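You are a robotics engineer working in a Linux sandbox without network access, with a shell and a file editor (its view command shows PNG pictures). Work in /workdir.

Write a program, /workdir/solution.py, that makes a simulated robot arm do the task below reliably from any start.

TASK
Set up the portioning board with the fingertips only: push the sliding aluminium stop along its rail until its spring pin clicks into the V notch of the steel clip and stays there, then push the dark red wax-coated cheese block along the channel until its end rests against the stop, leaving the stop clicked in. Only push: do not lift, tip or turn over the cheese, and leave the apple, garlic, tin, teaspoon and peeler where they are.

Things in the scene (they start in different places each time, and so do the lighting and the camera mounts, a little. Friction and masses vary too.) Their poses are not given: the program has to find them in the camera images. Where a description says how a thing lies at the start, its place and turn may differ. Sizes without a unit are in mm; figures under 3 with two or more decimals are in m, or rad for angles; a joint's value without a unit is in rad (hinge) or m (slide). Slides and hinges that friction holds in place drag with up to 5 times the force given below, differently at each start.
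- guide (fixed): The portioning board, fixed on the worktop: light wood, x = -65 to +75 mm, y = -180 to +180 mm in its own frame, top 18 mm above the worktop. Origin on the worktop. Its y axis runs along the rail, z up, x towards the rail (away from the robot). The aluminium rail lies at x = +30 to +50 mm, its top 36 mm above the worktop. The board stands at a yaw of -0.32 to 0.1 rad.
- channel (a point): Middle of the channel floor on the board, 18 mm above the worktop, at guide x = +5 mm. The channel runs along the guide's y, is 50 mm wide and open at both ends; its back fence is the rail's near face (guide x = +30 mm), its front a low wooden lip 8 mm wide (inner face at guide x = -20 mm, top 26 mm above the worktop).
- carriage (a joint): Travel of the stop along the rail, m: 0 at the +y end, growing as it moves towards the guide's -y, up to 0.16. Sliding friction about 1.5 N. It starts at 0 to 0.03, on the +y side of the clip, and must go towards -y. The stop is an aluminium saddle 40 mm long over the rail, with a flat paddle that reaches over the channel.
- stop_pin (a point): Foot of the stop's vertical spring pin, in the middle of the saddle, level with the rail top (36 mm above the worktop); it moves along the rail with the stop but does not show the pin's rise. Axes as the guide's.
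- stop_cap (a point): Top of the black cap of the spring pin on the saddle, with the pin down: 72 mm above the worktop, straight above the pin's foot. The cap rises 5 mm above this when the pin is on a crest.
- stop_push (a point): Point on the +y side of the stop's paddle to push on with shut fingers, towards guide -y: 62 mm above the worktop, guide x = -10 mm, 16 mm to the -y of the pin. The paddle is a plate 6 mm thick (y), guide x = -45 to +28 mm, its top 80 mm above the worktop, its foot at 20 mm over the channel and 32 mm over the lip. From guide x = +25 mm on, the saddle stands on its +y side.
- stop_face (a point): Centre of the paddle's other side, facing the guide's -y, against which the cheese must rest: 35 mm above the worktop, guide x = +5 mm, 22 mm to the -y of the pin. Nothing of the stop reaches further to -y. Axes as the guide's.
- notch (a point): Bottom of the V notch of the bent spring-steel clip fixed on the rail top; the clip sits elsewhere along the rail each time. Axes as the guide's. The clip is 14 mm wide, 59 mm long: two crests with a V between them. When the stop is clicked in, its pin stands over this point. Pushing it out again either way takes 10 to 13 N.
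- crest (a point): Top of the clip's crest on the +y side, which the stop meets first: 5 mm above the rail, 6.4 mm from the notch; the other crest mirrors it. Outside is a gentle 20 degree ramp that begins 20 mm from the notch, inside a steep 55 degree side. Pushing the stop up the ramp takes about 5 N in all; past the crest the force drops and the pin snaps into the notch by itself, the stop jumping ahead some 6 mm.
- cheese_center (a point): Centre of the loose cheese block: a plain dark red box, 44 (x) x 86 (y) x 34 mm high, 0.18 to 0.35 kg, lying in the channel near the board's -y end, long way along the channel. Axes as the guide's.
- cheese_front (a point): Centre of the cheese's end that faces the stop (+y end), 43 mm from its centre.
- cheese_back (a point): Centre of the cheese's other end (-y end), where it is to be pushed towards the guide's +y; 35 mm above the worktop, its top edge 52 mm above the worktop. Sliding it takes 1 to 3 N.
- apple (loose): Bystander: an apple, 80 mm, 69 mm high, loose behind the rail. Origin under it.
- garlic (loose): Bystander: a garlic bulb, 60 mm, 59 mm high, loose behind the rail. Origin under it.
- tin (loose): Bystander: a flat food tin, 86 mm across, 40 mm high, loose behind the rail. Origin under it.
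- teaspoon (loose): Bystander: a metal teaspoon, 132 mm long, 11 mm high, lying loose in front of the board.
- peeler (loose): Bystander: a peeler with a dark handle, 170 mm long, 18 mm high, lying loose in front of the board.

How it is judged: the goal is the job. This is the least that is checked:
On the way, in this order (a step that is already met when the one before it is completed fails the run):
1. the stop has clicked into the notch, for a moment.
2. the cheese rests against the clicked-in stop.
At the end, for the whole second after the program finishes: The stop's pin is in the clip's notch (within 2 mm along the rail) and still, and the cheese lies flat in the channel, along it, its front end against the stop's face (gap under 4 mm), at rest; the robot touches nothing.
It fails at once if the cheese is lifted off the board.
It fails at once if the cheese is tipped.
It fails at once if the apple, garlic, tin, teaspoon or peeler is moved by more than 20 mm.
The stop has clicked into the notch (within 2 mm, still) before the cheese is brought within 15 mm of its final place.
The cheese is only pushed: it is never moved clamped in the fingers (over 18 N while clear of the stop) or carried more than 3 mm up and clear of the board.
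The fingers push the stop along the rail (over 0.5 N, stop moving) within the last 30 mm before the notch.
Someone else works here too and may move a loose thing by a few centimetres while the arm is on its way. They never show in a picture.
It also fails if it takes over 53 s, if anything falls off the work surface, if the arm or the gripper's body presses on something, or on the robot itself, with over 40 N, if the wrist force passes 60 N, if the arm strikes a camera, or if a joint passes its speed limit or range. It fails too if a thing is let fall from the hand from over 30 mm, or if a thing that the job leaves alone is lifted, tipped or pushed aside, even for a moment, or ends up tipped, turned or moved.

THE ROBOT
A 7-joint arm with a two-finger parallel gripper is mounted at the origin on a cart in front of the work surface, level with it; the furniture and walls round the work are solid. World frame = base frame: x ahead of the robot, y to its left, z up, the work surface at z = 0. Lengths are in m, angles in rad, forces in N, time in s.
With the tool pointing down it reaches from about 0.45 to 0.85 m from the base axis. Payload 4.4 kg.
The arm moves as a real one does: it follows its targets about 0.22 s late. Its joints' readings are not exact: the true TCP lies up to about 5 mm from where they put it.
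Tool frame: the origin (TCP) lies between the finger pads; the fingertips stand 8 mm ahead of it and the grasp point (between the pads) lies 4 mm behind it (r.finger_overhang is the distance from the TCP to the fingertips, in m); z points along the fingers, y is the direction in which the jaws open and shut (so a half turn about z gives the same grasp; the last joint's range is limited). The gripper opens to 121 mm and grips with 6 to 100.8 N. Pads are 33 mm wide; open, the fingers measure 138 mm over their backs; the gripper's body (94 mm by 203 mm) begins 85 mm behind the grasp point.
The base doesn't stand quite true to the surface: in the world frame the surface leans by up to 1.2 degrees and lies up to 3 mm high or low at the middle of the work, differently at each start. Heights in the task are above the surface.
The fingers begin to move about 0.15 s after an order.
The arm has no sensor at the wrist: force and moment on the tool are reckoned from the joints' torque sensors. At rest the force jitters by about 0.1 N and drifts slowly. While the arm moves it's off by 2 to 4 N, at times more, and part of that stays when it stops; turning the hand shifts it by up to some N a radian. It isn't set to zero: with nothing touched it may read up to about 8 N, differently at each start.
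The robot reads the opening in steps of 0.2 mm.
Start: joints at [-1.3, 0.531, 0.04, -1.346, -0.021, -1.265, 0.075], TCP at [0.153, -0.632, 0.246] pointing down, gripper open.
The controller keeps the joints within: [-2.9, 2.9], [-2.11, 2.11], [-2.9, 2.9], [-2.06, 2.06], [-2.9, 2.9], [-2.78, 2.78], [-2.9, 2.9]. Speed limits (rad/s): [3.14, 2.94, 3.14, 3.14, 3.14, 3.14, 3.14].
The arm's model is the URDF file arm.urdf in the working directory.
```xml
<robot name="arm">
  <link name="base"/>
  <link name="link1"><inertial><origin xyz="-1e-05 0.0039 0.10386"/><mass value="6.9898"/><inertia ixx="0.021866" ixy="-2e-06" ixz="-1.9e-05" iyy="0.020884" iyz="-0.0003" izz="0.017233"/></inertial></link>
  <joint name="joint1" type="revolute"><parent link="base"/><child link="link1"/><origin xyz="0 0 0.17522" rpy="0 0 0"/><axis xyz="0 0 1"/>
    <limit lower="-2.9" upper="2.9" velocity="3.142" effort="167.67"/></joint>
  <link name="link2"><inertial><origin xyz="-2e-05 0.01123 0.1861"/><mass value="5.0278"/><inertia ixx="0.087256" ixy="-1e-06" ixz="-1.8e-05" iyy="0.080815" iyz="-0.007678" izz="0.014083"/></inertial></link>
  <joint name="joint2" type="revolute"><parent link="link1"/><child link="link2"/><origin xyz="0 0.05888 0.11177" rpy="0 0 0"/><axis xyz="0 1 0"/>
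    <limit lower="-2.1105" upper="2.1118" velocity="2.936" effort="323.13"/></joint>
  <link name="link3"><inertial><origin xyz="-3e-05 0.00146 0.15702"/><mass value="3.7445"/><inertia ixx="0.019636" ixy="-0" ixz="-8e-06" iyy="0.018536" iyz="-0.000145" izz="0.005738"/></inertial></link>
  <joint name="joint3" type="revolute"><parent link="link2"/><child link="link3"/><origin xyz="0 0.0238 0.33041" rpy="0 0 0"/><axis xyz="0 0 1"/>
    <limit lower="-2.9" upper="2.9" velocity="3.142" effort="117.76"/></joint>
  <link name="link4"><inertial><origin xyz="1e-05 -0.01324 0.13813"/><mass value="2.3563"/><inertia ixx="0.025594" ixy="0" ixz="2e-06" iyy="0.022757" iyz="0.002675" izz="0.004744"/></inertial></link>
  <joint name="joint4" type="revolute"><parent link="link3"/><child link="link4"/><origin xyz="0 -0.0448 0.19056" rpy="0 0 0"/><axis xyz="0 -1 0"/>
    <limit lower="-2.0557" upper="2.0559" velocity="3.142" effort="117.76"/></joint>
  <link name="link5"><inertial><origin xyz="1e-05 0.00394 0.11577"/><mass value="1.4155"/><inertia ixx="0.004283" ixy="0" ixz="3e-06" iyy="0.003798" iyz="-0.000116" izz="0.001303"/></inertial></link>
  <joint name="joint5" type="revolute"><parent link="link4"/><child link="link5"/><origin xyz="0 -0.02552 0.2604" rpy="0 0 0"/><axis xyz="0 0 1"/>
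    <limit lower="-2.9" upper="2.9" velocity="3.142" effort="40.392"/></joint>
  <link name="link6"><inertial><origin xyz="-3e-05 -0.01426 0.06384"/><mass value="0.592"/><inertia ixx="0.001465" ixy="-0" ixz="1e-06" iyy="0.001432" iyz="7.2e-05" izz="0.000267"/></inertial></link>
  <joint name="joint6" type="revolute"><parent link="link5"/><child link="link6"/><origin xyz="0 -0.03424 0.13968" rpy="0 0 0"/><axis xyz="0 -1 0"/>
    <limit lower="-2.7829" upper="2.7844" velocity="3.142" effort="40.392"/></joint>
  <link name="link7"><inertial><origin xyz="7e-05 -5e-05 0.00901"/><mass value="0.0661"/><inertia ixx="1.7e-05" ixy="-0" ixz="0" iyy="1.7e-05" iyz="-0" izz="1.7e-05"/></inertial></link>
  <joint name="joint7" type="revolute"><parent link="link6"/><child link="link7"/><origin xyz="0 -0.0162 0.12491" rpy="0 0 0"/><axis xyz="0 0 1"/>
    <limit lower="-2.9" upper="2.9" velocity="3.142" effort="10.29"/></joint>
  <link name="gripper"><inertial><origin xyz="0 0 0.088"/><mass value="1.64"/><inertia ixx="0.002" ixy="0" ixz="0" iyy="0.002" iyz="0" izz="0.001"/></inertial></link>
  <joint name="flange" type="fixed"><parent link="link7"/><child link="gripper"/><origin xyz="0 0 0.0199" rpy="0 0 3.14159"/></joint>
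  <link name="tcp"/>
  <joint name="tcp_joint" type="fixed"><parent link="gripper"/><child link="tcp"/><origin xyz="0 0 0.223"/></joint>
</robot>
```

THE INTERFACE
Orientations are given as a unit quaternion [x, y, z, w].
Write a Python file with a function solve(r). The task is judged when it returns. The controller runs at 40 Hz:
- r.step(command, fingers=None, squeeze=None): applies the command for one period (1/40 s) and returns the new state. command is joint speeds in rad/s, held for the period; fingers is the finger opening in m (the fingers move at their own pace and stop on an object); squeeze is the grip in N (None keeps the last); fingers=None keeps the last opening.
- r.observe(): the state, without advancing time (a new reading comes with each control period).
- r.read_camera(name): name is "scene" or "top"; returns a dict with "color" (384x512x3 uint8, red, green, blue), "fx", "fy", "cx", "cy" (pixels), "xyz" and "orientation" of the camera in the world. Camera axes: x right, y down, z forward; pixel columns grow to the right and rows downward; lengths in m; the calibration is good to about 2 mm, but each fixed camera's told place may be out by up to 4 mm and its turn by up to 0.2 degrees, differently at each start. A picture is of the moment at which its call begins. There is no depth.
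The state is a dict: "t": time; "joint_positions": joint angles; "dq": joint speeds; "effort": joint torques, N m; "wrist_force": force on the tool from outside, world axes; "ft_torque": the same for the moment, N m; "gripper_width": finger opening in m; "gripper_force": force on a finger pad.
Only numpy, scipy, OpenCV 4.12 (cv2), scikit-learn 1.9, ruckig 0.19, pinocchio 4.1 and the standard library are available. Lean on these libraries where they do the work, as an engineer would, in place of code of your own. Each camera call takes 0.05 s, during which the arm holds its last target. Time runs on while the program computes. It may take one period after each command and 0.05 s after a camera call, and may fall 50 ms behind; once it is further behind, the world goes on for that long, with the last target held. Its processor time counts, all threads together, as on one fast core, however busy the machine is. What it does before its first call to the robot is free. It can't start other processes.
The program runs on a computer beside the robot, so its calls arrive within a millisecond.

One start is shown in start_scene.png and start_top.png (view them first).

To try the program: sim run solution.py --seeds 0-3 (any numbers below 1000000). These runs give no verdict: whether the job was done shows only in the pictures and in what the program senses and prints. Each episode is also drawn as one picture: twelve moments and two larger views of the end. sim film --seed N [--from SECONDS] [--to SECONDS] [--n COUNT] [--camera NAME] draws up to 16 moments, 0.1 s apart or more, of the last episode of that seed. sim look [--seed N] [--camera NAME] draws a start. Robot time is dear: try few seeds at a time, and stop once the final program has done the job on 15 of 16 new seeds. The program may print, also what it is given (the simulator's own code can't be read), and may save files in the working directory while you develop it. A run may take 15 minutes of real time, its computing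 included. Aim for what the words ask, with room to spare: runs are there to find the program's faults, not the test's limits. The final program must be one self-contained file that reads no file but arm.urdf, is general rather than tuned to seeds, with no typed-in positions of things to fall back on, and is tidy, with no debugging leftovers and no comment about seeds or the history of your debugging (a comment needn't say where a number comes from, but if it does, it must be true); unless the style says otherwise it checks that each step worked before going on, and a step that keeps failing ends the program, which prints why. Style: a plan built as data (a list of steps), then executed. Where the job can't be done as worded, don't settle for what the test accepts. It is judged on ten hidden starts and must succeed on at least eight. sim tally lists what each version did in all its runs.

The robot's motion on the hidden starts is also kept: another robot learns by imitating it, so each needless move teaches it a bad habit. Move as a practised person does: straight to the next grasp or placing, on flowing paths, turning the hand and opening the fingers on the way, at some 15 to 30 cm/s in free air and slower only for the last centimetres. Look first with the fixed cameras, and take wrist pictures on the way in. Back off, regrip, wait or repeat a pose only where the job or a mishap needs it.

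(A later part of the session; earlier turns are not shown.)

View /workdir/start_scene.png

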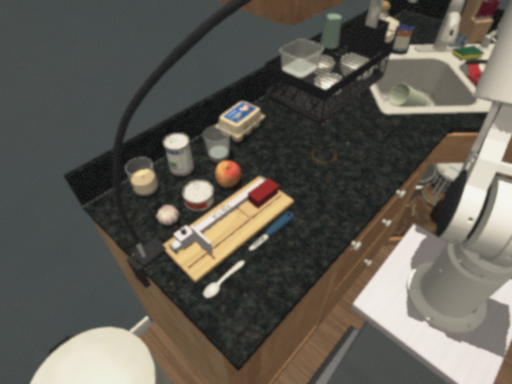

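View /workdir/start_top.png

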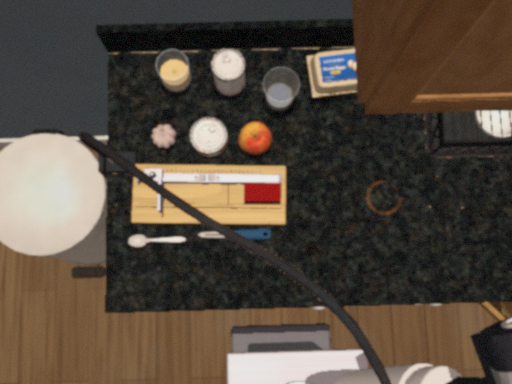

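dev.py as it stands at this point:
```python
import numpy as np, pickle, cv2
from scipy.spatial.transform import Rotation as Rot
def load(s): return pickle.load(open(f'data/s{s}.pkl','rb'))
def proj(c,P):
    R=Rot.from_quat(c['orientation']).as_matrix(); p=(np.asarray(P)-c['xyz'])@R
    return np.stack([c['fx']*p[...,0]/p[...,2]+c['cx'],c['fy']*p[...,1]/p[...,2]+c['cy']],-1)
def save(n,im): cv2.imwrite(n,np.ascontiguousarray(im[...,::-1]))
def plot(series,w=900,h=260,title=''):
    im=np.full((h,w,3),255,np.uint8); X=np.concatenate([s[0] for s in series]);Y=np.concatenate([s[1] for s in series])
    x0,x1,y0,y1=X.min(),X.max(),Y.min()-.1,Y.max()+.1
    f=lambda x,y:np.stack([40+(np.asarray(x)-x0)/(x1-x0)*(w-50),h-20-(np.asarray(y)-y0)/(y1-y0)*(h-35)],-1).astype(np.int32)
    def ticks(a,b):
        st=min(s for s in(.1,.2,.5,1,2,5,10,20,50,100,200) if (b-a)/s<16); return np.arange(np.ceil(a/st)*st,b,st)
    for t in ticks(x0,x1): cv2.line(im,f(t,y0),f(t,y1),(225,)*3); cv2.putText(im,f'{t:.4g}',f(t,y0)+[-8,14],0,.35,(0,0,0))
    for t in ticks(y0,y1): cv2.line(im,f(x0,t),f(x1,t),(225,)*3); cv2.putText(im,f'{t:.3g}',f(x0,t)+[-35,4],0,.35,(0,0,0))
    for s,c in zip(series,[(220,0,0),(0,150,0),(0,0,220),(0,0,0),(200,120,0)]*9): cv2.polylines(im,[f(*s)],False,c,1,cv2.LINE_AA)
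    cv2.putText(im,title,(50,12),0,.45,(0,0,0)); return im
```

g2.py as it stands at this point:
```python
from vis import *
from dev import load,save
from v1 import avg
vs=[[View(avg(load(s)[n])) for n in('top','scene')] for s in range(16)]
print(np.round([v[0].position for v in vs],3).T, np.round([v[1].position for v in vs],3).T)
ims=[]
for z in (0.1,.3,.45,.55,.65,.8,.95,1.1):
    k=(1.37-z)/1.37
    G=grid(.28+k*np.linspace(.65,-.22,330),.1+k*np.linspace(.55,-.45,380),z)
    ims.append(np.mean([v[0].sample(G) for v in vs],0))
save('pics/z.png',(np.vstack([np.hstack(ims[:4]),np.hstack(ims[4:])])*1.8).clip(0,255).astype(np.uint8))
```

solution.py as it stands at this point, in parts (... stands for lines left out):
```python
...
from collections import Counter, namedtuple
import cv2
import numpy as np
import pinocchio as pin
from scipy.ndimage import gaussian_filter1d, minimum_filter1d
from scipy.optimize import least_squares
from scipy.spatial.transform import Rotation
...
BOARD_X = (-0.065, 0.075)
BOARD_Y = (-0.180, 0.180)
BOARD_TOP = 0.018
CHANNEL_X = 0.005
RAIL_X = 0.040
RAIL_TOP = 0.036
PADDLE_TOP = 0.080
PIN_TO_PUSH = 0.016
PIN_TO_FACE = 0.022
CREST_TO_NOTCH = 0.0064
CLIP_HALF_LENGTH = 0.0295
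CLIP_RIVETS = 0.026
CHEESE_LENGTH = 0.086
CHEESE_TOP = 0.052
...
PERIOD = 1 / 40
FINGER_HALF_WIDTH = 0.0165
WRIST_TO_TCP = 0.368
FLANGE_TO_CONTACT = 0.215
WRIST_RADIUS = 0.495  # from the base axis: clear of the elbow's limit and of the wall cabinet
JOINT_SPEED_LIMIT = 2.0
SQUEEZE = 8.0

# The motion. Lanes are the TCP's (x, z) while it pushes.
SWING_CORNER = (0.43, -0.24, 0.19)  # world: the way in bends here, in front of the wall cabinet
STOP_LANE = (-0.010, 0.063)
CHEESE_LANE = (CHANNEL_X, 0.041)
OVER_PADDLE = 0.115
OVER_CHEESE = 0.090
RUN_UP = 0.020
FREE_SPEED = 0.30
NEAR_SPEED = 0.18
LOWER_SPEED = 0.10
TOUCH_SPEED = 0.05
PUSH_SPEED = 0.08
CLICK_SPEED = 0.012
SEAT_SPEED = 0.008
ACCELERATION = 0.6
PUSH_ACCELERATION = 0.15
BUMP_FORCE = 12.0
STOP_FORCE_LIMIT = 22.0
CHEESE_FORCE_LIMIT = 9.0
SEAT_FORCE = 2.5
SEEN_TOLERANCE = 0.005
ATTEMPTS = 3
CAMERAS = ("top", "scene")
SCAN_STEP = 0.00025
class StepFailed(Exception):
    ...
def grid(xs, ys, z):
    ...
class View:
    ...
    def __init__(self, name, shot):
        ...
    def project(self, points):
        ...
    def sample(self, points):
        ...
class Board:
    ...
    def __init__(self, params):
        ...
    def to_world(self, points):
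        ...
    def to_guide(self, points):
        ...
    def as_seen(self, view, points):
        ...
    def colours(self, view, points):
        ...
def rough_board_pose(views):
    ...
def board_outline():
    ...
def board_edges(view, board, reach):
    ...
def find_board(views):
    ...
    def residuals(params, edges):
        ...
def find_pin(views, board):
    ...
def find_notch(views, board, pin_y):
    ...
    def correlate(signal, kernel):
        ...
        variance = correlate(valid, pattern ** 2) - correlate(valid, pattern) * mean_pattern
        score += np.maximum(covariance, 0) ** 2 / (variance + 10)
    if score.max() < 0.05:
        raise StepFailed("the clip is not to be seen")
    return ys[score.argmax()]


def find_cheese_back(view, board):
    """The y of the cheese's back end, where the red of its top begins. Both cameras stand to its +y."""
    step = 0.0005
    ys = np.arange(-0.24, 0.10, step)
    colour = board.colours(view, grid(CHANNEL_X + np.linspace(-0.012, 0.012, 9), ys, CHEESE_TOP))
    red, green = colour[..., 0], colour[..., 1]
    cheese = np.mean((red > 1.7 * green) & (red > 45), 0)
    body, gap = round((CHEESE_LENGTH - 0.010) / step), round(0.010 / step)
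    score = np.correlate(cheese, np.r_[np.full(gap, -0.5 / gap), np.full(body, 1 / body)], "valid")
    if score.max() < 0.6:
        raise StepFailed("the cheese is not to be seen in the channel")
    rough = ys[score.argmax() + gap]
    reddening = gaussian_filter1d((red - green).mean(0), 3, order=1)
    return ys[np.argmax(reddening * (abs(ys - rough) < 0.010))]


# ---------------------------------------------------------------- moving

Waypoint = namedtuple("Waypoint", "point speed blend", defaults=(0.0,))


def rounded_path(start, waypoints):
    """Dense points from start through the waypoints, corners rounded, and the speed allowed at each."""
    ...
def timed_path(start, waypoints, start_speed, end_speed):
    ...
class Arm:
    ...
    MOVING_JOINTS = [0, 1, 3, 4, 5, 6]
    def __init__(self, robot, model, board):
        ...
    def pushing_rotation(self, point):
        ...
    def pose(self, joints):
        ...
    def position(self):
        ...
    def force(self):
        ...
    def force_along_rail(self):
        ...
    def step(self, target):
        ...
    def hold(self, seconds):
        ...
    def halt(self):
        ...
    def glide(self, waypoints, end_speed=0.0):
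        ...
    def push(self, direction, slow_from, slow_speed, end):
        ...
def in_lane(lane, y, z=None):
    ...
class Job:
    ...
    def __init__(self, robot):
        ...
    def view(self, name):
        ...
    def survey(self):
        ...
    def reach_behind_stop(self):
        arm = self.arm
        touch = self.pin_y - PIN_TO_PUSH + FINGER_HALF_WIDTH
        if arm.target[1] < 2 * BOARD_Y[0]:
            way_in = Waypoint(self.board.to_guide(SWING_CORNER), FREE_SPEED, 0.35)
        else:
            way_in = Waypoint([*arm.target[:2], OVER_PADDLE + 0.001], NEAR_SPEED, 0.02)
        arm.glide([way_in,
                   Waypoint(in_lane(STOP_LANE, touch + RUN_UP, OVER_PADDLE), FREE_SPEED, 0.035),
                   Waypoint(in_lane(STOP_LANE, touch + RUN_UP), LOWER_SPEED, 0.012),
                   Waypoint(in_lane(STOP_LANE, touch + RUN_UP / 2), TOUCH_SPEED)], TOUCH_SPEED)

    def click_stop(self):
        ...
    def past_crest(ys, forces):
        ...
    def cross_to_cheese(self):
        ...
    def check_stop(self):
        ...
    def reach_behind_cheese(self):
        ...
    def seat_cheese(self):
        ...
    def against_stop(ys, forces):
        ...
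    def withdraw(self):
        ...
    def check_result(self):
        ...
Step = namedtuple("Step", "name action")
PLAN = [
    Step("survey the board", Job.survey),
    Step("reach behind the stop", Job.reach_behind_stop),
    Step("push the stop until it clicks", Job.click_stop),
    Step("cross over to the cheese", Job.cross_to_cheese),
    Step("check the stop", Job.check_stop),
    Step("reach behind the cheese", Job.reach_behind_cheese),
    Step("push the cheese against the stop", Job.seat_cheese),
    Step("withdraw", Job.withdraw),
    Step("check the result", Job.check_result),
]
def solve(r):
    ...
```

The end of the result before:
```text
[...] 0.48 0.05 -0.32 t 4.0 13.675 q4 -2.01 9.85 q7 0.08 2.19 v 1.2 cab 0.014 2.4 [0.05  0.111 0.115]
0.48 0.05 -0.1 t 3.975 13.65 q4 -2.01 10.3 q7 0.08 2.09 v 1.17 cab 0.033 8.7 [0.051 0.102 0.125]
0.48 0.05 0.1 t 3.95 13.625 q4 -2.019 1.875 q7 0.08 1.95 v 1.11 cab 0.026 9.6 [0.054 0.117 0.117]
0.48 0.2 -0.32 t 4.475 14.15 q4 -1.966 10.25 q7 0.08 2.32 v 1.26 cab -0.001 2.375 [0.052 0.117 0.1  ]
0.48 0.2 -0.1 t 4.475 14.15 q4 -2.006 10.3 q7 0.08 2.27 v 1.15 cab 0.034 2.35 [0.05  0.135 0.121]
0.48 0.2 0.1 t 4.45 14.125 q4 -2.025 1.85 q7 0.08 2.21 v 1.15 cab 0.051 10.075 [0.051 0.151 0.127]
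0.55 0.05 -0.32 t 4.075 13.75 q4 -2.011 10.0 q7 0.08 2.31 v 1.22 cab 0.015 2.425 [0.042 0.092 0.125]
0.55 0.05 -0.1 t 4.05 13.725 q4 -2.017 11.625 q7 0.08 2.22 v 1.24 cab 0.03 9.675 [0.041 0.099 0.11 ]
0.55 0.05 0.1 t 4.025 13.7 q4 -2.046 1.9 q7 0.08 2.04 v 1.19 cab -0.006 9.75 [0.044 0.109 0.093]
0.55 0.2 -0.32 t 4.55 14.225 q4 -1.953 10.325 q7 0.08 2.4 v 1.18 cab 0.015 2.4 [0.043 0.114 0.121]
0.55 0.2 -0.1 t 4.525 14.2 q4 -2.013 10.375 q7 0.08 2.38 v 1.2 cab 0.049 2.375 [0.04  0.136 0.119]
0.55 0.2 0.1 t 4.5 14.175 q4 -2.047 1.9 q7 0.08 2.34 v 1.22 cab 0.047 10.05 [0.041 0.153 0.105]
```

```bash
cd /workdir; python - <<'E'
s=open('solution.py').read()
def rep(a,b):
    global s
    assert a in s,a
    s=s.replace(a,b)
rep('''            way_in = Waypoint(self.board.to_guide(SWING_CORNER), FREE_SPEED, 0.35)
''','''            wrist = self.board.to_guide(SWING_WRIST)
            way_in = Waypoint(wrist + WRIST_TO_TCP * arm.pushing_rotation(wrist)[:, 2], FREE_SPEED, 0.35)
''')
rep("SWING_CORNER = (0.43, -0.24, 0.19)  # world: the way in bends here","SWING_WRIST = (0.43, -0.22, 0.57)  # world: the wrist's way in bends here")
open('solution.py','w').write(s)
E
python offline.py
```

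```text
0.42 0.05 -0.32 t 3.9 13.575 q4 -2.018 9.75 q7 0.08 2.11 v 1.3 cab 0.025 8.4 [0.078 0.124 0.096]
0.42 0.05 -0.1 t 3.9 13.575 q4 -2.018 9.775 q7 0.08 2.03 v 1.2 cab 0.033 8.6 [0.069 0.117 0.107]
0.42 0.05 0.1 t 3.9 13.575 q4 -2.016 10.675 q7 0.08 1.91 v 1.08 cab 0.032 8.675 [0.063 0.123 0.111]
0.42 0.2 -0.32 t 4.375 14.05 q4 -1.994 1.675 q7 0.08 2.25 v 1.32 cab 0.026 9.75 [0.09  0.217 0.079]
0.42 0.2 -0.1 t 4.375 14.05 q4 -2.01 10.2 q7 0.08 2.21 v 1.23 cab 0.046 9.9 [0.071 0.176 0.102]
0.42 0.2 0.1 t 4.425 14.1 q4 -2.012 10.275 q7 0.08 2.14 v 1.11 cab 0.055 10.05 [0.053 0.158 0.115]
0.48 0.05 -0.32 t 3.975 13.65 q4 -2.01 9.825 q7 0.08 2.19 v 1.25 cab 0.025 13.25 [0.053 0.111 0.115]
0.48 0.05 -0.1 t 3.975 13.65 q4 -2.01 10.3 q7 0.08 2.09 v 1.19 cab 0.033 8.7 [0.045 0.102 0.125]
0.48 0.05 0.1 t 4.0 13.675 q4 -2.01 12.625 q7 0.08 1.95 v 1.04 cab 0.026 9.65 [0.031 0.117 0.117]
0.48 0.2 -0.32 t 4.425 14.1 q4 -1.966 10.2 q7 0.08 2.32 v 1.28 cab 0.029 9.95 [0.065 0.179 0.1  ]
0.48 0.2 -0.1 t 4.45 14.125 q4 -2.006 10.275 q7 0.08 2.27 v 1.17 cab 0.046 2.325 [0.047 0.15  0.121]
0.48 0.2 0.1 t 4.5 14.175 q4 -2.01 11.3 q7 0.08 2.21 v 1.05 cab 0.044 2.4 [0.021 0.137 0.127]
0.55 0.05 -0.32 t 4.075 13.75 q4 -2.011 10.0 q7 0.08 2.31 v 1.24 cab 0.016 2.425 [0.033 0.092 0.125]
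0.55 0.05 -0.1 t 4.1 13.775 q4 -2.017 11.675 q7 0.08 2.22 v 1.12 cab 0.018 2.45 [0.012 0.099 0.11 ]
0.55 0.05 0.1 t 4.125 13.8 q4 -2.011 12.825 q7 0.08 2.04 v 1.03 cab -0.006 9.85 [0.    0.109 0.093]
0.55 0.2 -0.32 t 4.525 14.2 q4 -1.953 10.3 q7 0.08 2.4 v 1.22 cab 0.022 2.375 [0.042 0.138 0.121]
0.55 0.2 -0.1 t 4.575 14.25 q4 -2.013 10.425 q7 0.08 2.38 v 1.12 cab 0.019 2.4 [0.017 0.125 0.119]
0.55 0.2 0.1 t 4.625 14.3 q4 -2.025 11.825 q7 0.08 2.34 v 0.99 cab 0.02 2.5 [0.    0.133 0.105]
```

```bash
cd /workdir; for c in "0.43, -0.22, 0.54" "0.43, -0.18, 0.54" "0.415, -0.22, 0.56"; do sed -i "s/^SWING_WRIST = ([^)]*)/SWING_WRIST = ($c)/" solution.py; echo $c; python offline.py | cut -d' ' -f1-3,7-9,15-; done
```

```text
0.43, -0.22, 0.54
0.42 0.05 -0.32 q4 -2.018 9.75 cab 0.025 8.4 [0.092 0.124 0.096]
0.42 0.05 -0.1 q4 -2.018 9.775 cab 0.033 8.6 [0.084 0.117 0.107]
0.42 0.05 0.1 q4 -2.034 1.825 cab 0.032 8.675 [0.077 0.123 0.111]
0.42 0.2 -0.32 q4 -2.022 1.675 cab 0.026 9.725 [0.105 0.211 0.079]
0.42 0.2 -0.1 q4 -2.019 1.7 cab 0.046 9.9 [0.087 0.169 0.102]
0.42 0.2 0.1 q4 -2.026 1.85 cab 0.055 10.05 [0.069 0.148 0.115]
0.48 0.05 -0.32 q4 -2.01 9.825 cab 0.025 13.25 [0.07  0.111 0.115]
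0.48 0.05 -0.1 q4 -2.01 10.3 cab 0.033 8.7 [0.061 0.102 0.125]
0.48 0.05 0.1 q4 -2.01 12.625 cab 0.026 9.65 [0.047 0.117 0.117]
0.48 0.2 -0.32 q4 -1.983 1.675 cab 0.029 9.95 [0.083 0.171 0.1  ]
0.48 0.2 -0.1 q4 -2.006 10.275 cab 0.046 2.325 [0.065 0.14  0.121]
0.48 0.2 0.1 q4 -2.01 11.3 cab 0.044 2.4 [0.039 0.122 0.127]
0.55 0.05 -0.32 q4 -2.011 10.0 cab 0.016 2.425 [0.052 0.092 0.125]
0.55 0.05 -0.1 q4 -2.017 11.675 cab 0.018 2.45 [0.031 0.099 0.11 ]
0.55 0.05 0.1 q4 -2.011 12.825 cab -0.006 9.85 [0.013 0.109 0.093]
0.55 0.2 -0.32 q4 -1.953 10.3 cab 0.022 2.375 [0.061 0.128 0.121]
0.55 0.2 -0.1 q4 -2.013 10.425 cab 0.019 2.425 [0.036 0.11  0.119]
0.55 0.2 0.1 q4 -2.025 11.825 cab 0.02 2.525 [0.004 0.114 0.105]
0.43, -0.18, 0.54
0.42 0.05 -0.32 q4 -2.018 9.75 cab 0.025 8.4 [0.096 0.124 0.096]
0.42 0.05 -0.1 q4 -2.026 1.675 cab 0.033 8.575 [0.088 0.117 0.107]
FAIL the path range [-0.5  -0.02 -0.91  0.94]
0.42 0.05 0.1 q4 -2.053 1.75 cab 0.111 1.75 [0.109 0.166 0.268]
0.42 0.2 -0.32 q4 -2.031 1.7 cab 0.026 9.725 [0.108 0.22  0.079]
0.42 0.2 -0.1 q4 -2.046 1.725 cab 0.046 9.9 [0.091 0.185 0.102]
0.42 0.2 0.1 q4 -2.055 1.8 cab 0.055 10.025 [0.075 0.164 0.115]
0.48 0.05 -0.32 q4 -2.01 9.825 cab 0.025 13.25 [0.072 0.111 0.115]
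0.48 0.05 -0.1 q4 -2.01 10.275 cab 0.033 8.675 [0.065 0.102 0.125]
0.48 0.05 0.1 q4 -2.01 1.875 cab 0.026 9.625 [0.052 0.117 0.117]
0.48 0.2 -0.32 q4 -2.005 1.7 cab 0.029 9.95 [0.084 0.184 0.1  ]
0.48 0.2 -0.1 q4 -2.012 1.725 cab 0.049 10.05 [0.069 0.158 0.121]
0.48 0.2 0.1 q4 -2.01 11.275 cab 0.051 10.1 [0.046 0.138 0.127]
0.55 0.05 -0.32 q4 -2.011 10.0 cab 0.025 8.825 [0.052 0.092 0.125]
0.55 0.05 -0.1 q4 -2.017 11.65 cab 0.03 9.7 [0.035 0.099 0.11 ]
0.55 0.05 0.1 q4 -2.011 12.775 cab -0.006 9.8 [0.019 0.109 0.093]
0.55 0.2 -0.32 q4 -1.953 10.3 cab 0.034 2.375 [0.062 0.142 0.121]
0.55 0.2 -0.1 q4 -2.013 10.4 cab 0.036 2.4 [0.041 0.125 0.119]
0.55 0.2 0.1 q4 -2.025 11.8 cab 0.035 2.5 [0.011 0.124 0.105]
0.415, -0.22, 0.56
0.42 0.05 -0.32 q4 -2.018 9.75 cab 0.025 8.4 [0.089 0.124 0.096]
0.42 0.05 -0.1 q4 -2.018 9.775 cab 0.033 8.6 [0.079 0.117 0.107]
0.42 0.05 0.1 q4 -2.035 1.8 cab 0.032 8.675 [0.073 0.123 0.111]
0.42 0.2 -0.32 q4 -2.015 1.7 cab 0.026 9.725 [0.101 0.221 0.079]
0.42 0.2 -0.1 q4 -2.02 1.725 cab 0.046 9.9 [0.082 0.182 0.102]
0.42 0.2 0.1 q4 -2.027 1.8 cab 0.055 10.025 [0.064 0.163 0.115]
0.48 0.05 -0.32 q4 -2.01 9.825 cab 0.025 13.25 [0.063 0.111 0.115]
0.48 0.05 -0.1 q4 -2.01 10.3 cab 0.033 8.7 [0.054 0.102 0.125]
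0.48 0.05 0.1 q4 -2.01 12.6 cab 0.026 9.625 [0.041 0.117 0.117]
0.48 0.2 -0.32 q4 -1.985 1.7 cab 0.029 9.95 [0.075 0.184 0.1  ]
0.48 0.2 -0.1 q4 -2.006 10.275 cab 0.049 10.075 [0.058 0.155 0.121]
0.48 0.2 0.1 q4 -2.01 11.3 cab 0.051 10.125 [0.032 0.138 0.127]
0.55 0.05 -0.32 q4 -2.011 10.0 cab 0.023 2.425 [0.042 0.092 0.125]
0.55 0.05 -0.1 q4 -2.017 11.65 cab 0.026 2.425 [0.022 0.099 0.11 ]
0.55 0.05 0.1 q4 -2.011 12.8 cab -0.006 9.825 [0.005 0.109 0.093]
0.55 0.2 -0.32 q4 -1.953 10.3 cab 0.031 2.375 [0.052 0.142 0.121]
0.55 0.2 -0.1 q4 -2.013 10.4 cab 0.028 2.4 [0.027 0.125 0.119]
0.55 0.2 0.1 q4 -2.025 11.8 cab 0.029 2.5 [0.    0.13  0.105]
```

```bash
cd /workdir; sed -i "s/^SWING_WRIST = ([^)]*)/SWING_WRIST = (0.425, -0.21, 0.55)/" solution.py
cat > harness.txt <<'E'

import pickle as _p
_solve=solve; _J=Job; _log=[]; _pics=[]; _ev=[]; _job=[]
_init=Job.__init__
def _i(s,r): _init(s,r); _job.append(s)
Job.__init__=_i
class _R:
    def __init__(s,r): s.r=r
    def observe(s): return s.r.observe()
    def read_camera(s,n): c=s.r.read_camera(n); _pics.append((n,c)); return c
    def step(s,c,**k):
        st=s.r.step(c,**k); a=_job[0].arm; a.state=st
        _log.append(np.r_[st['t'],a.target,a.position,a.force,a.force_along_rail,st['joint_positions'],st['gripper_force']]); return st
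def _wrap(st):
    def act(j):
        try: st.action(j)
        finally: _ev.append((st.name,len(_log),dict(pin=j.pin_y,notch=j.notch_y,cheese=j.cheese_y,seated=j.seated_y)))
    return st._replace(action=act)
PLAN[:]=[_wrap(s) for s in PLAN]
def solve(r):
    R=_R(r)
    try: _solve(R)
    finally:
        R.read_camera('top'); b=_job[0].board
        _p.dump(dict(log=np.array(_log),pics=_pics,ev=_ev,board=dict(vars(b))),open('data/last.pkl','wb'))
E
cat > run.sh <<'E'
#!/bin/bash
cat solution.py harness.txt ${EXTRA} > trial.py
for s in "$@"; do sim run trial.py --seeds $s | grep -v '^1 run'; mv data/last.pkl data/r$s.pkl; done
E
chmod +x run.sh
cat > show.py <<'E'
import sys; from dev import *
rows=[]
for s in sys.argv[1:]:
    d=pickle.load(open(f'data/r{s}.pkl','rb')); L=d['log']; ev=d['ev']; f=lambda v:'-' if v is None else f'{v*1e3:.1f}'
    row=[]; txt=f"{s}: board {d['board']['origin'].round(3)} start "+' '.join(f'{k} {f(v)}' for k,v in ev[0][2].items())
    for i,(n,k,v) in enumerate(ev):
        if n.startswith('push'):
            k0=ev[i-1][1]; X=L[k0:k+12]
            ref=v['notch'] if 'clicks' in n else (v['seated']-.125)
            sg=1 if 'clicks' in n else -1
            row.append(plot([((X[:,5]-ref)*1e3,sg*X[:,10])],w=620,h=230,title=f'{s} {n}'))
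            txt+=f"\n   end y-ref {f(L[k-1,5]-ref)}"+(f" seated-notch {f(v['seated']-v['notch'])}" if sg>0 else '')
        if n.startswith('check'): txt+=f" | {n}: pin-notch {f(v['pin']-v['notch'])} cheese {f(v['cheese'])} gap {f(v['pin']-.108-v['cheese'])}"
    print(txt)
    row=row[:2]
    while len(row)<2: row.append(np.zeros((230,620,3),np.uint8))
    row.append(plot([(L[:,0],L[:,7+i]) for i in range(3)],w=620,h=230)); rows.append(np.hstack(row))
save('pics/z.png',np.vstack(rows))
E
./run.sh 0 1 9; python show.py 0 1 9
```

View /workdir/pics/z.png

```text
seed 0: ran (13.81 s, 0.21 s of it while the program computed)
  peaks (forces smoothed over 0.04 s; joint_speed as a share of its limit): {'wrist_N': 12.82, 'joint_speed': 0.35}
seed 0 drawn, picture: /workdir/pics/film_21_0.png
seed 1: ran (14.9 s, 0.28 s of it while the program computed)
  peaks (forces smoothed over 0.04 s; joint_speed as a share of its limit): {'wrist_N': 13.78, 'joint_speed': 0.29}
  printed:
    could not check the result: the cheese is 20 mm short of the stop
seed 1 drawn, picture: /workdir/pics/film_22_1.png
seed 9: ran (14.33 s, 0.16 s of it while the program computed)
  peaks (forces smoothed over 0.04 s; joint_speed as a share of its limit): {'wrist_N': 9.31, 'joint_speed': 0.31}
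seed 9 drawn, picture: /workdir/pics/film_23_9.png
0: board [0.46  0.124 0.001] start pin 112.5 notch 47.8 cheese -142.5 seated -
   end y-ref -0.5 seated-notch -0.2 | check the stop: pin-notch 1.2 cheese -128.5 gap 69.5
   end y-ref 0.6 | check the result: pin-notch 1.0 cheese -55.5 gap -3.8
1: board [0.486 0.095 0.001] start pin 122.3 notch 17.3 cheese -168.5 seated -
   end y-ref -4.3 seated-notch -5.8 | check the stop: pin-notch -0.3 cheese -168.5 gap 77.5
   end y-ref 0.5 | check the result: pin-notch 0.7 cheese -110.0 gap 20.0
9: board [0.435 0.065 0.001] start pin 107.0 notch 49.3 cheese -159.0 seated -
   end y-ref -3.5 seated-notch -3.9 | check the stop: pin-notch -0.0 cheese -158.5 gap 99.8
   end y-ref 1.4 | check the result: pin-notch -0.0 cheese -59.0 gap 0.2
```

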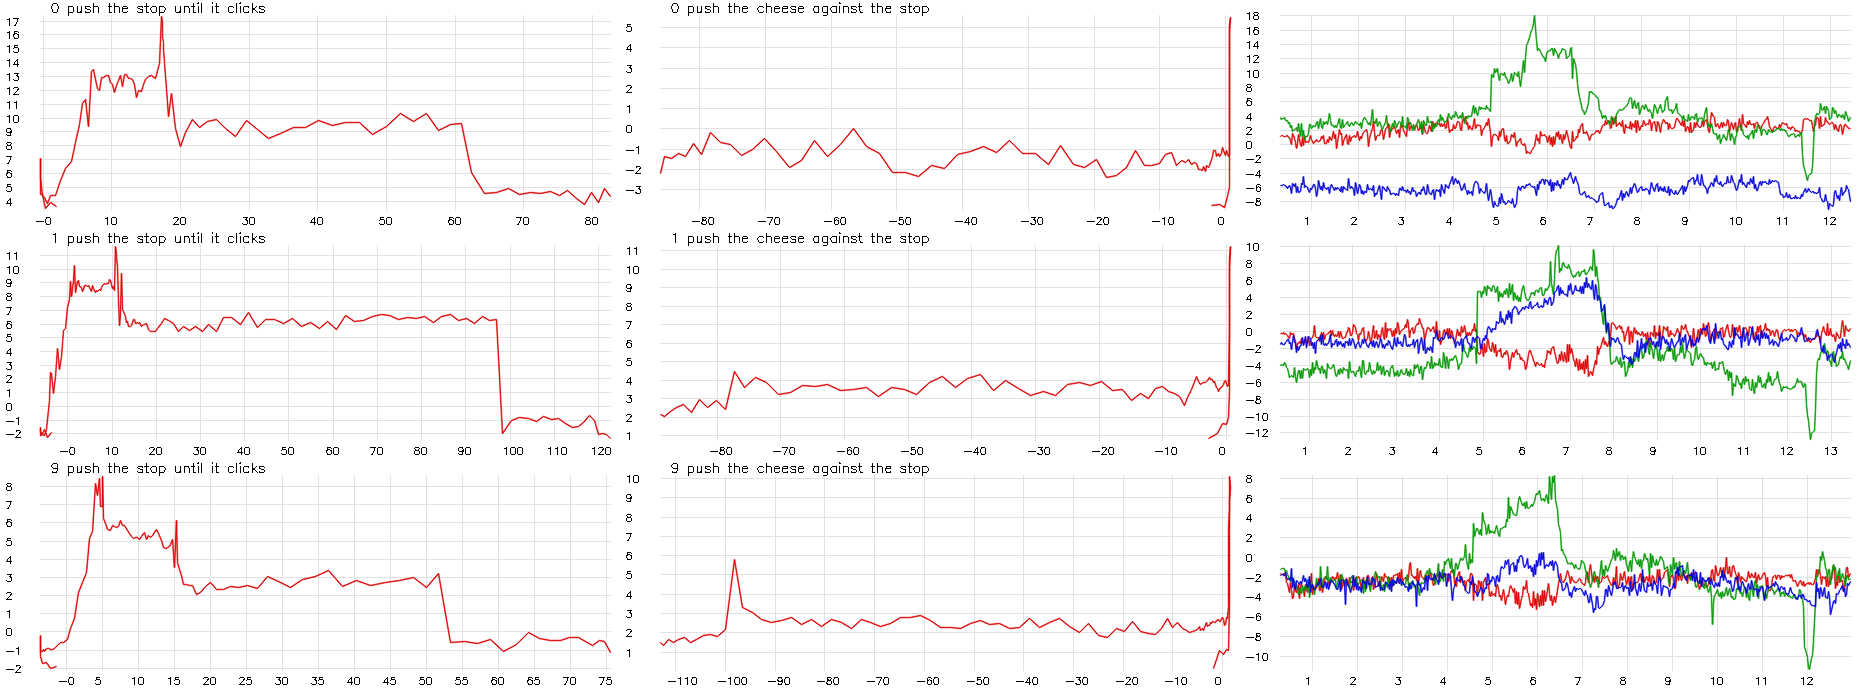

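```bash
cd /workdir; cat > pv.py <<'E'
import sys; from dev import *; import solution as S
rows=[]
for s in sys.argv[1:]:
    d=pickle.load(open(f'data/r{s}.pkl','rb')); row=[]
    for n,c in (d['pics'][1:-1]+d['pics'][-2:-1]*2)[:3]+d['pics'][-1:]:
        u=proj(c,d['board']['origin']).astype(int)
        row.append(cv2.resize(c['color'][u[1]-80:u[1]+45,u[0]-75:u[0]+85],None,fx=3,fy=3,interpolation=cv2.INTER_CUBIC))
    rows.append(np.hstack(row))
save('pics/z2.png',np.vstack(rows))
E
python pv.py 0 1 9
```

View /workdir/pics/z2.png

View /workdir/pics/film_22_1.png

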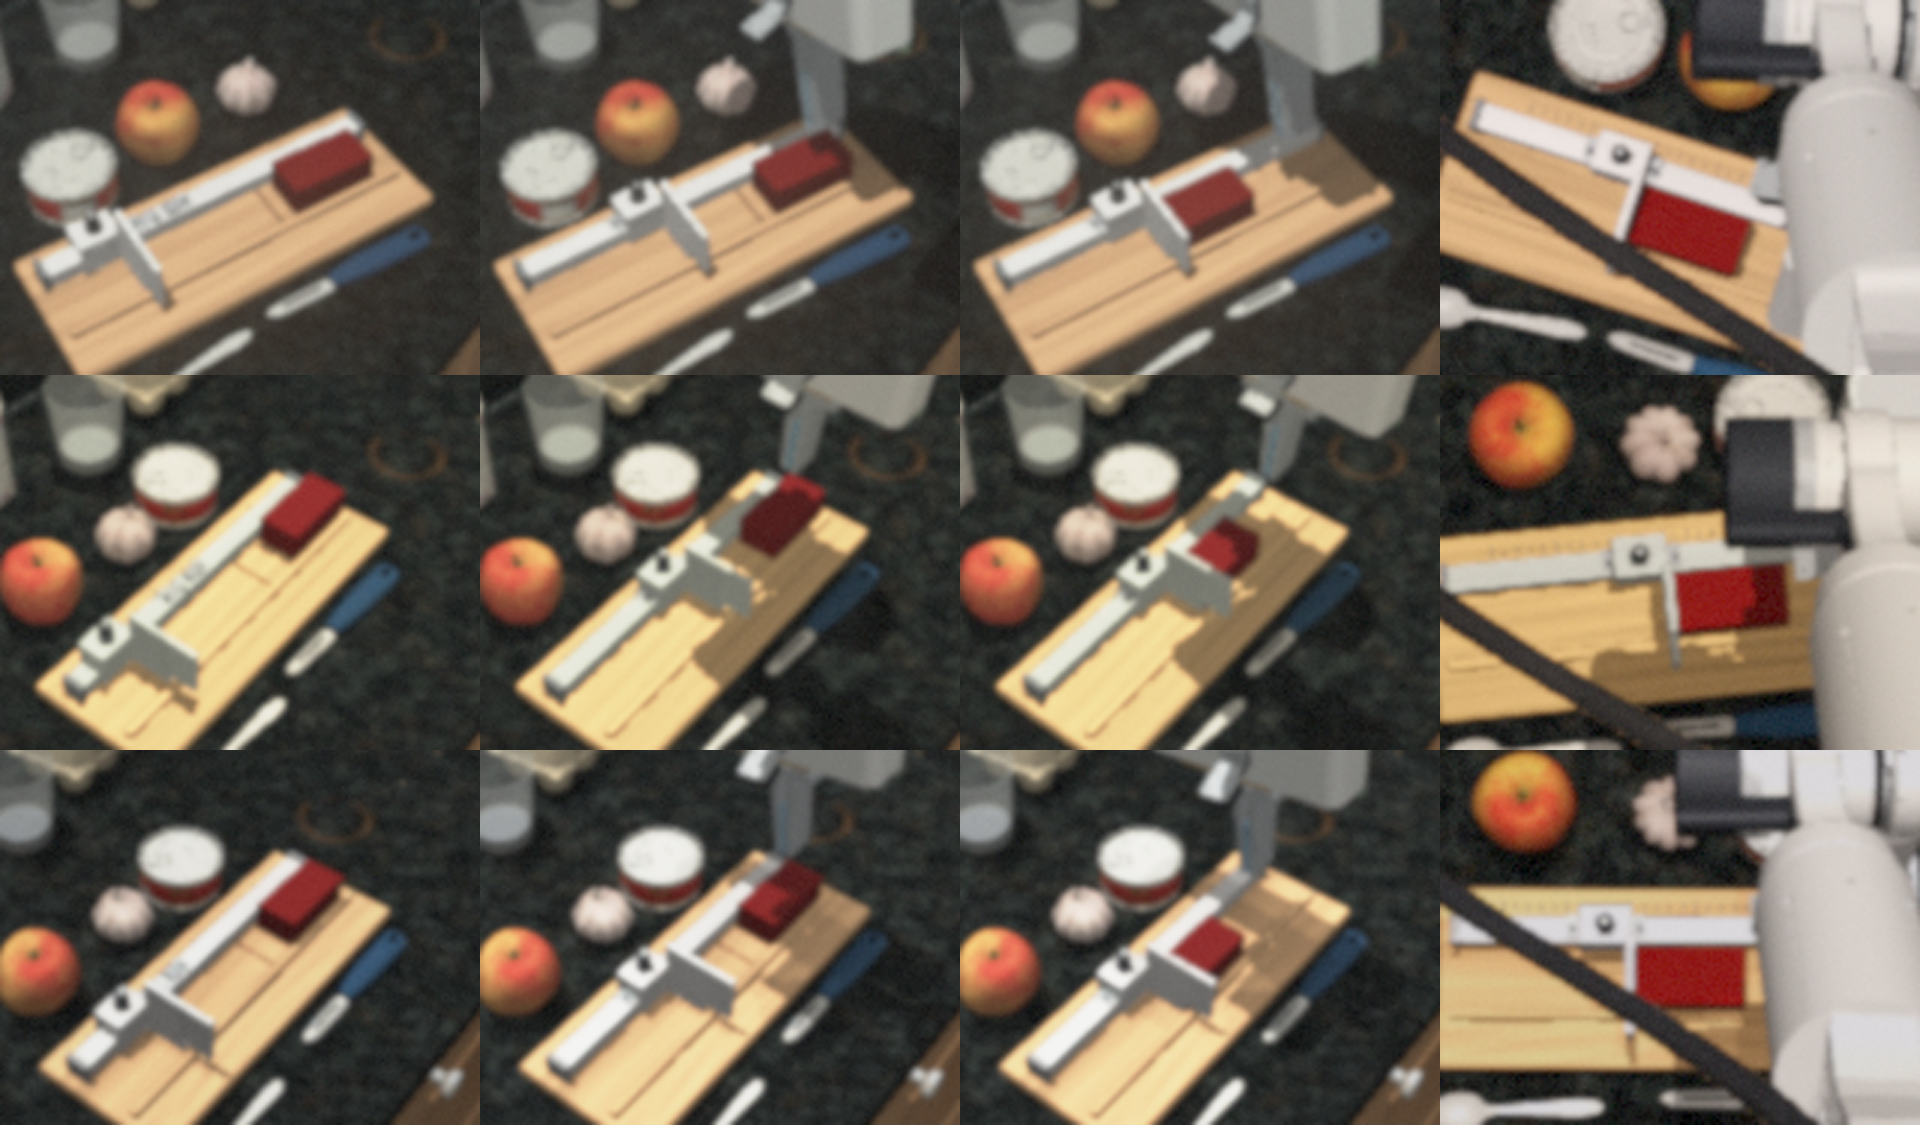

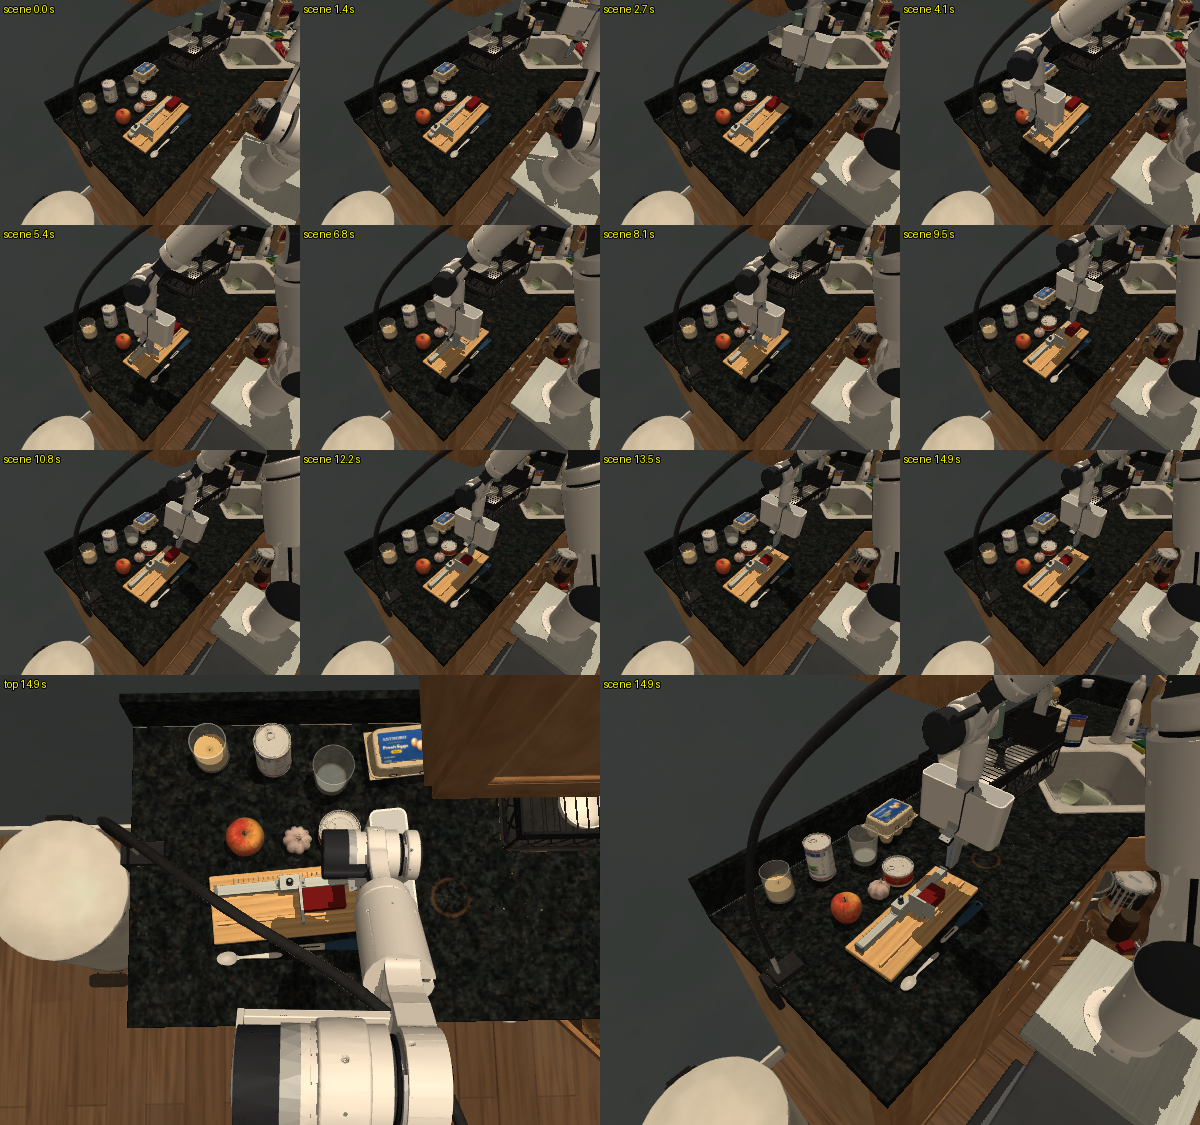

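```bash
cd /workdir; python - <<'E'
s=open('solution.py').read()
a=s.index("def find_cheese_back"); b=s.index("# ---------------------------------------------------------------- moving")
s=s[:a]+'''def find_cheese_back(view, board):
    """The y of the cheese's back end, where the red of its top begins as seen from +y."""
    step = 0.0005
    ys = np.arange(-0.24, 0.10, step)
    colour = board.colours(view, grid(CHANNEL_X + np.linspace(-0.012, 0.012, 9), ys, CHEESE_TOP)).mean(0)
    redness = gaussian_filter1d(colour[:, 0] - 1.3 * colour[:, 1], 1)  # about nil on wood, lit or shaded
    solid = np.flatnonzero(minimum_filter1d(redness, round(0.030 / step)) > 8)
    if len(solid) == 0:
        raise StepFailed("the cheese is not to be seen in the channel")
    first = solid[0] - round(0.015 / step)
    edge = redness[max(first - 6, 0):first + 14]
    return ys[max(first - 6, 0) + np.argmax(edge > edge.max() / 2)]


'''+s[b:]
open('solution.py','w').write(s)
E
cat > tc.py <<'E'
import sys; from dev import *; import solution as S
def board(d):
    b=S.Board(np.zeros(14)); vars(b).update(d['board']); return b
for s in sys.argv[1:]:
    d=pickle.load(open(f'data/r{s}.pkl','rb')); b=board(d); n0=d['ev'][0][2]['notch']; o=[]
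    for n,c in d['pics']:
        v=S.View(n,c)
        try: o.append(f'{n} {1e3*S.find_cheese_back(v,b):.1f} (pin {1e3*(S.find_pin([v],b)-n0):.1f})')
        except S.StepFailed as e: o.append('x')
    print(s,f'final should be {1e3*(n0-.108):.1f}',o)
E
python tc.py 0 1 9; python - <<'E'
import solution as S; from dev import *
for s in range(16):
    d=load(s); vs=[S.View(n,d[n][0]) for n in S.CAMERAS]; b=S.find_board(vs)
    print(s,[round(1e3*float(S.find_cheese_back(v,b)),1) for v in vs],end='; ')
E
cat > probe.txt <<'E'
def _probe(j):
    a=j.arm; y=a.target[1]
    for _ in a.push(-1,y,0.003,y-.007): pass
    a.hold(.3); y=a.target[1]
    for _ in a.push(1,y,0.005,y+.012): pass
PLAN[3:]=[_wrap(Step('probe',_probe))]
E
cp data/r1.pkl data/r1b.pkl; EXTRA=probe.txt ./run.sh 1; python - <<'E'
from dev import *
d=pickle.load(open('data/r1.pkl','rb')); L=d['log']; ev=d['ev']; k=ev[2][1]; s=ev[2][2]['seated']
X=L[k-70:]; save('pics/z.png',np.vstack([plot([((L[k-70:k,5]-s)*1e3,L[k-70:k,10]),((L[k:,5]-s)*1e3,L[k:,10])],h=400),plot([(X[:,0],(X[:,5]-s)*1e3),(X[:,0],(X[:,2]-s)*1e3),(X[:,0],X[:,10])],h=400)]))
E
```

View /workdir/pics/z.png

```text
0 final should be -60.2 ['top -143.5 (pin 65.0)', 'scene -142.0 (pin 64.5)', 'scene -141.0 (pin 1.2)', 'scene -55.0 (pin 1.0)', 'top -57.0 (pin 1.5)']
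1 final should be -90.7 ['top -165.5 (pin 105.3)', 'scene -168.5 (pin 104.8)', 'scene -168.0 (pin -0.3)', 'scene -84.5 (pin 0.7)', 'top -87.5 (pin -0.0)']
9 final should be -58.7 ['top -154.5 (pin 58.0)', 'scene -159.0 (pin 57.3)', 'scene -157.5 (pin -0.0)', 'scene -55.0 (pin -0.0)', 'top -54.5 (pin 0.7)']
0 [-143.5, -142.0]; 1 [-165.5, -168.5]; 2 [-151.0, -149.5]; 3 [-163.5, -167.0]; 4 [-151.5, -154.0]; 5 [-139.5, -139.0]; 6 [-163.0, -167.0]; 7 [-154.0, -157.0]; 8 [-153.0, -156.0]; 9 [-154.5, -159.0]; 10 [-141.0, -141.0]; 11 [-150.5, -151.5]; 12 [-143.0, -144.0]; 13 [-140.5, -140.0]; 14 [-151.5, -154.5]; 15 [-140.0, -140.0]; seed 1: ran (14.32 s, 0.2 s of it while the program computed)
  peaks (forces smoothed over 0.04 s; joint_speed as a share of its limit): {'wrist_N': 19.47, 'joint_speed': 0.29}
seed 1 drawn, picture: /workdir/pics/film_24_1.png
```

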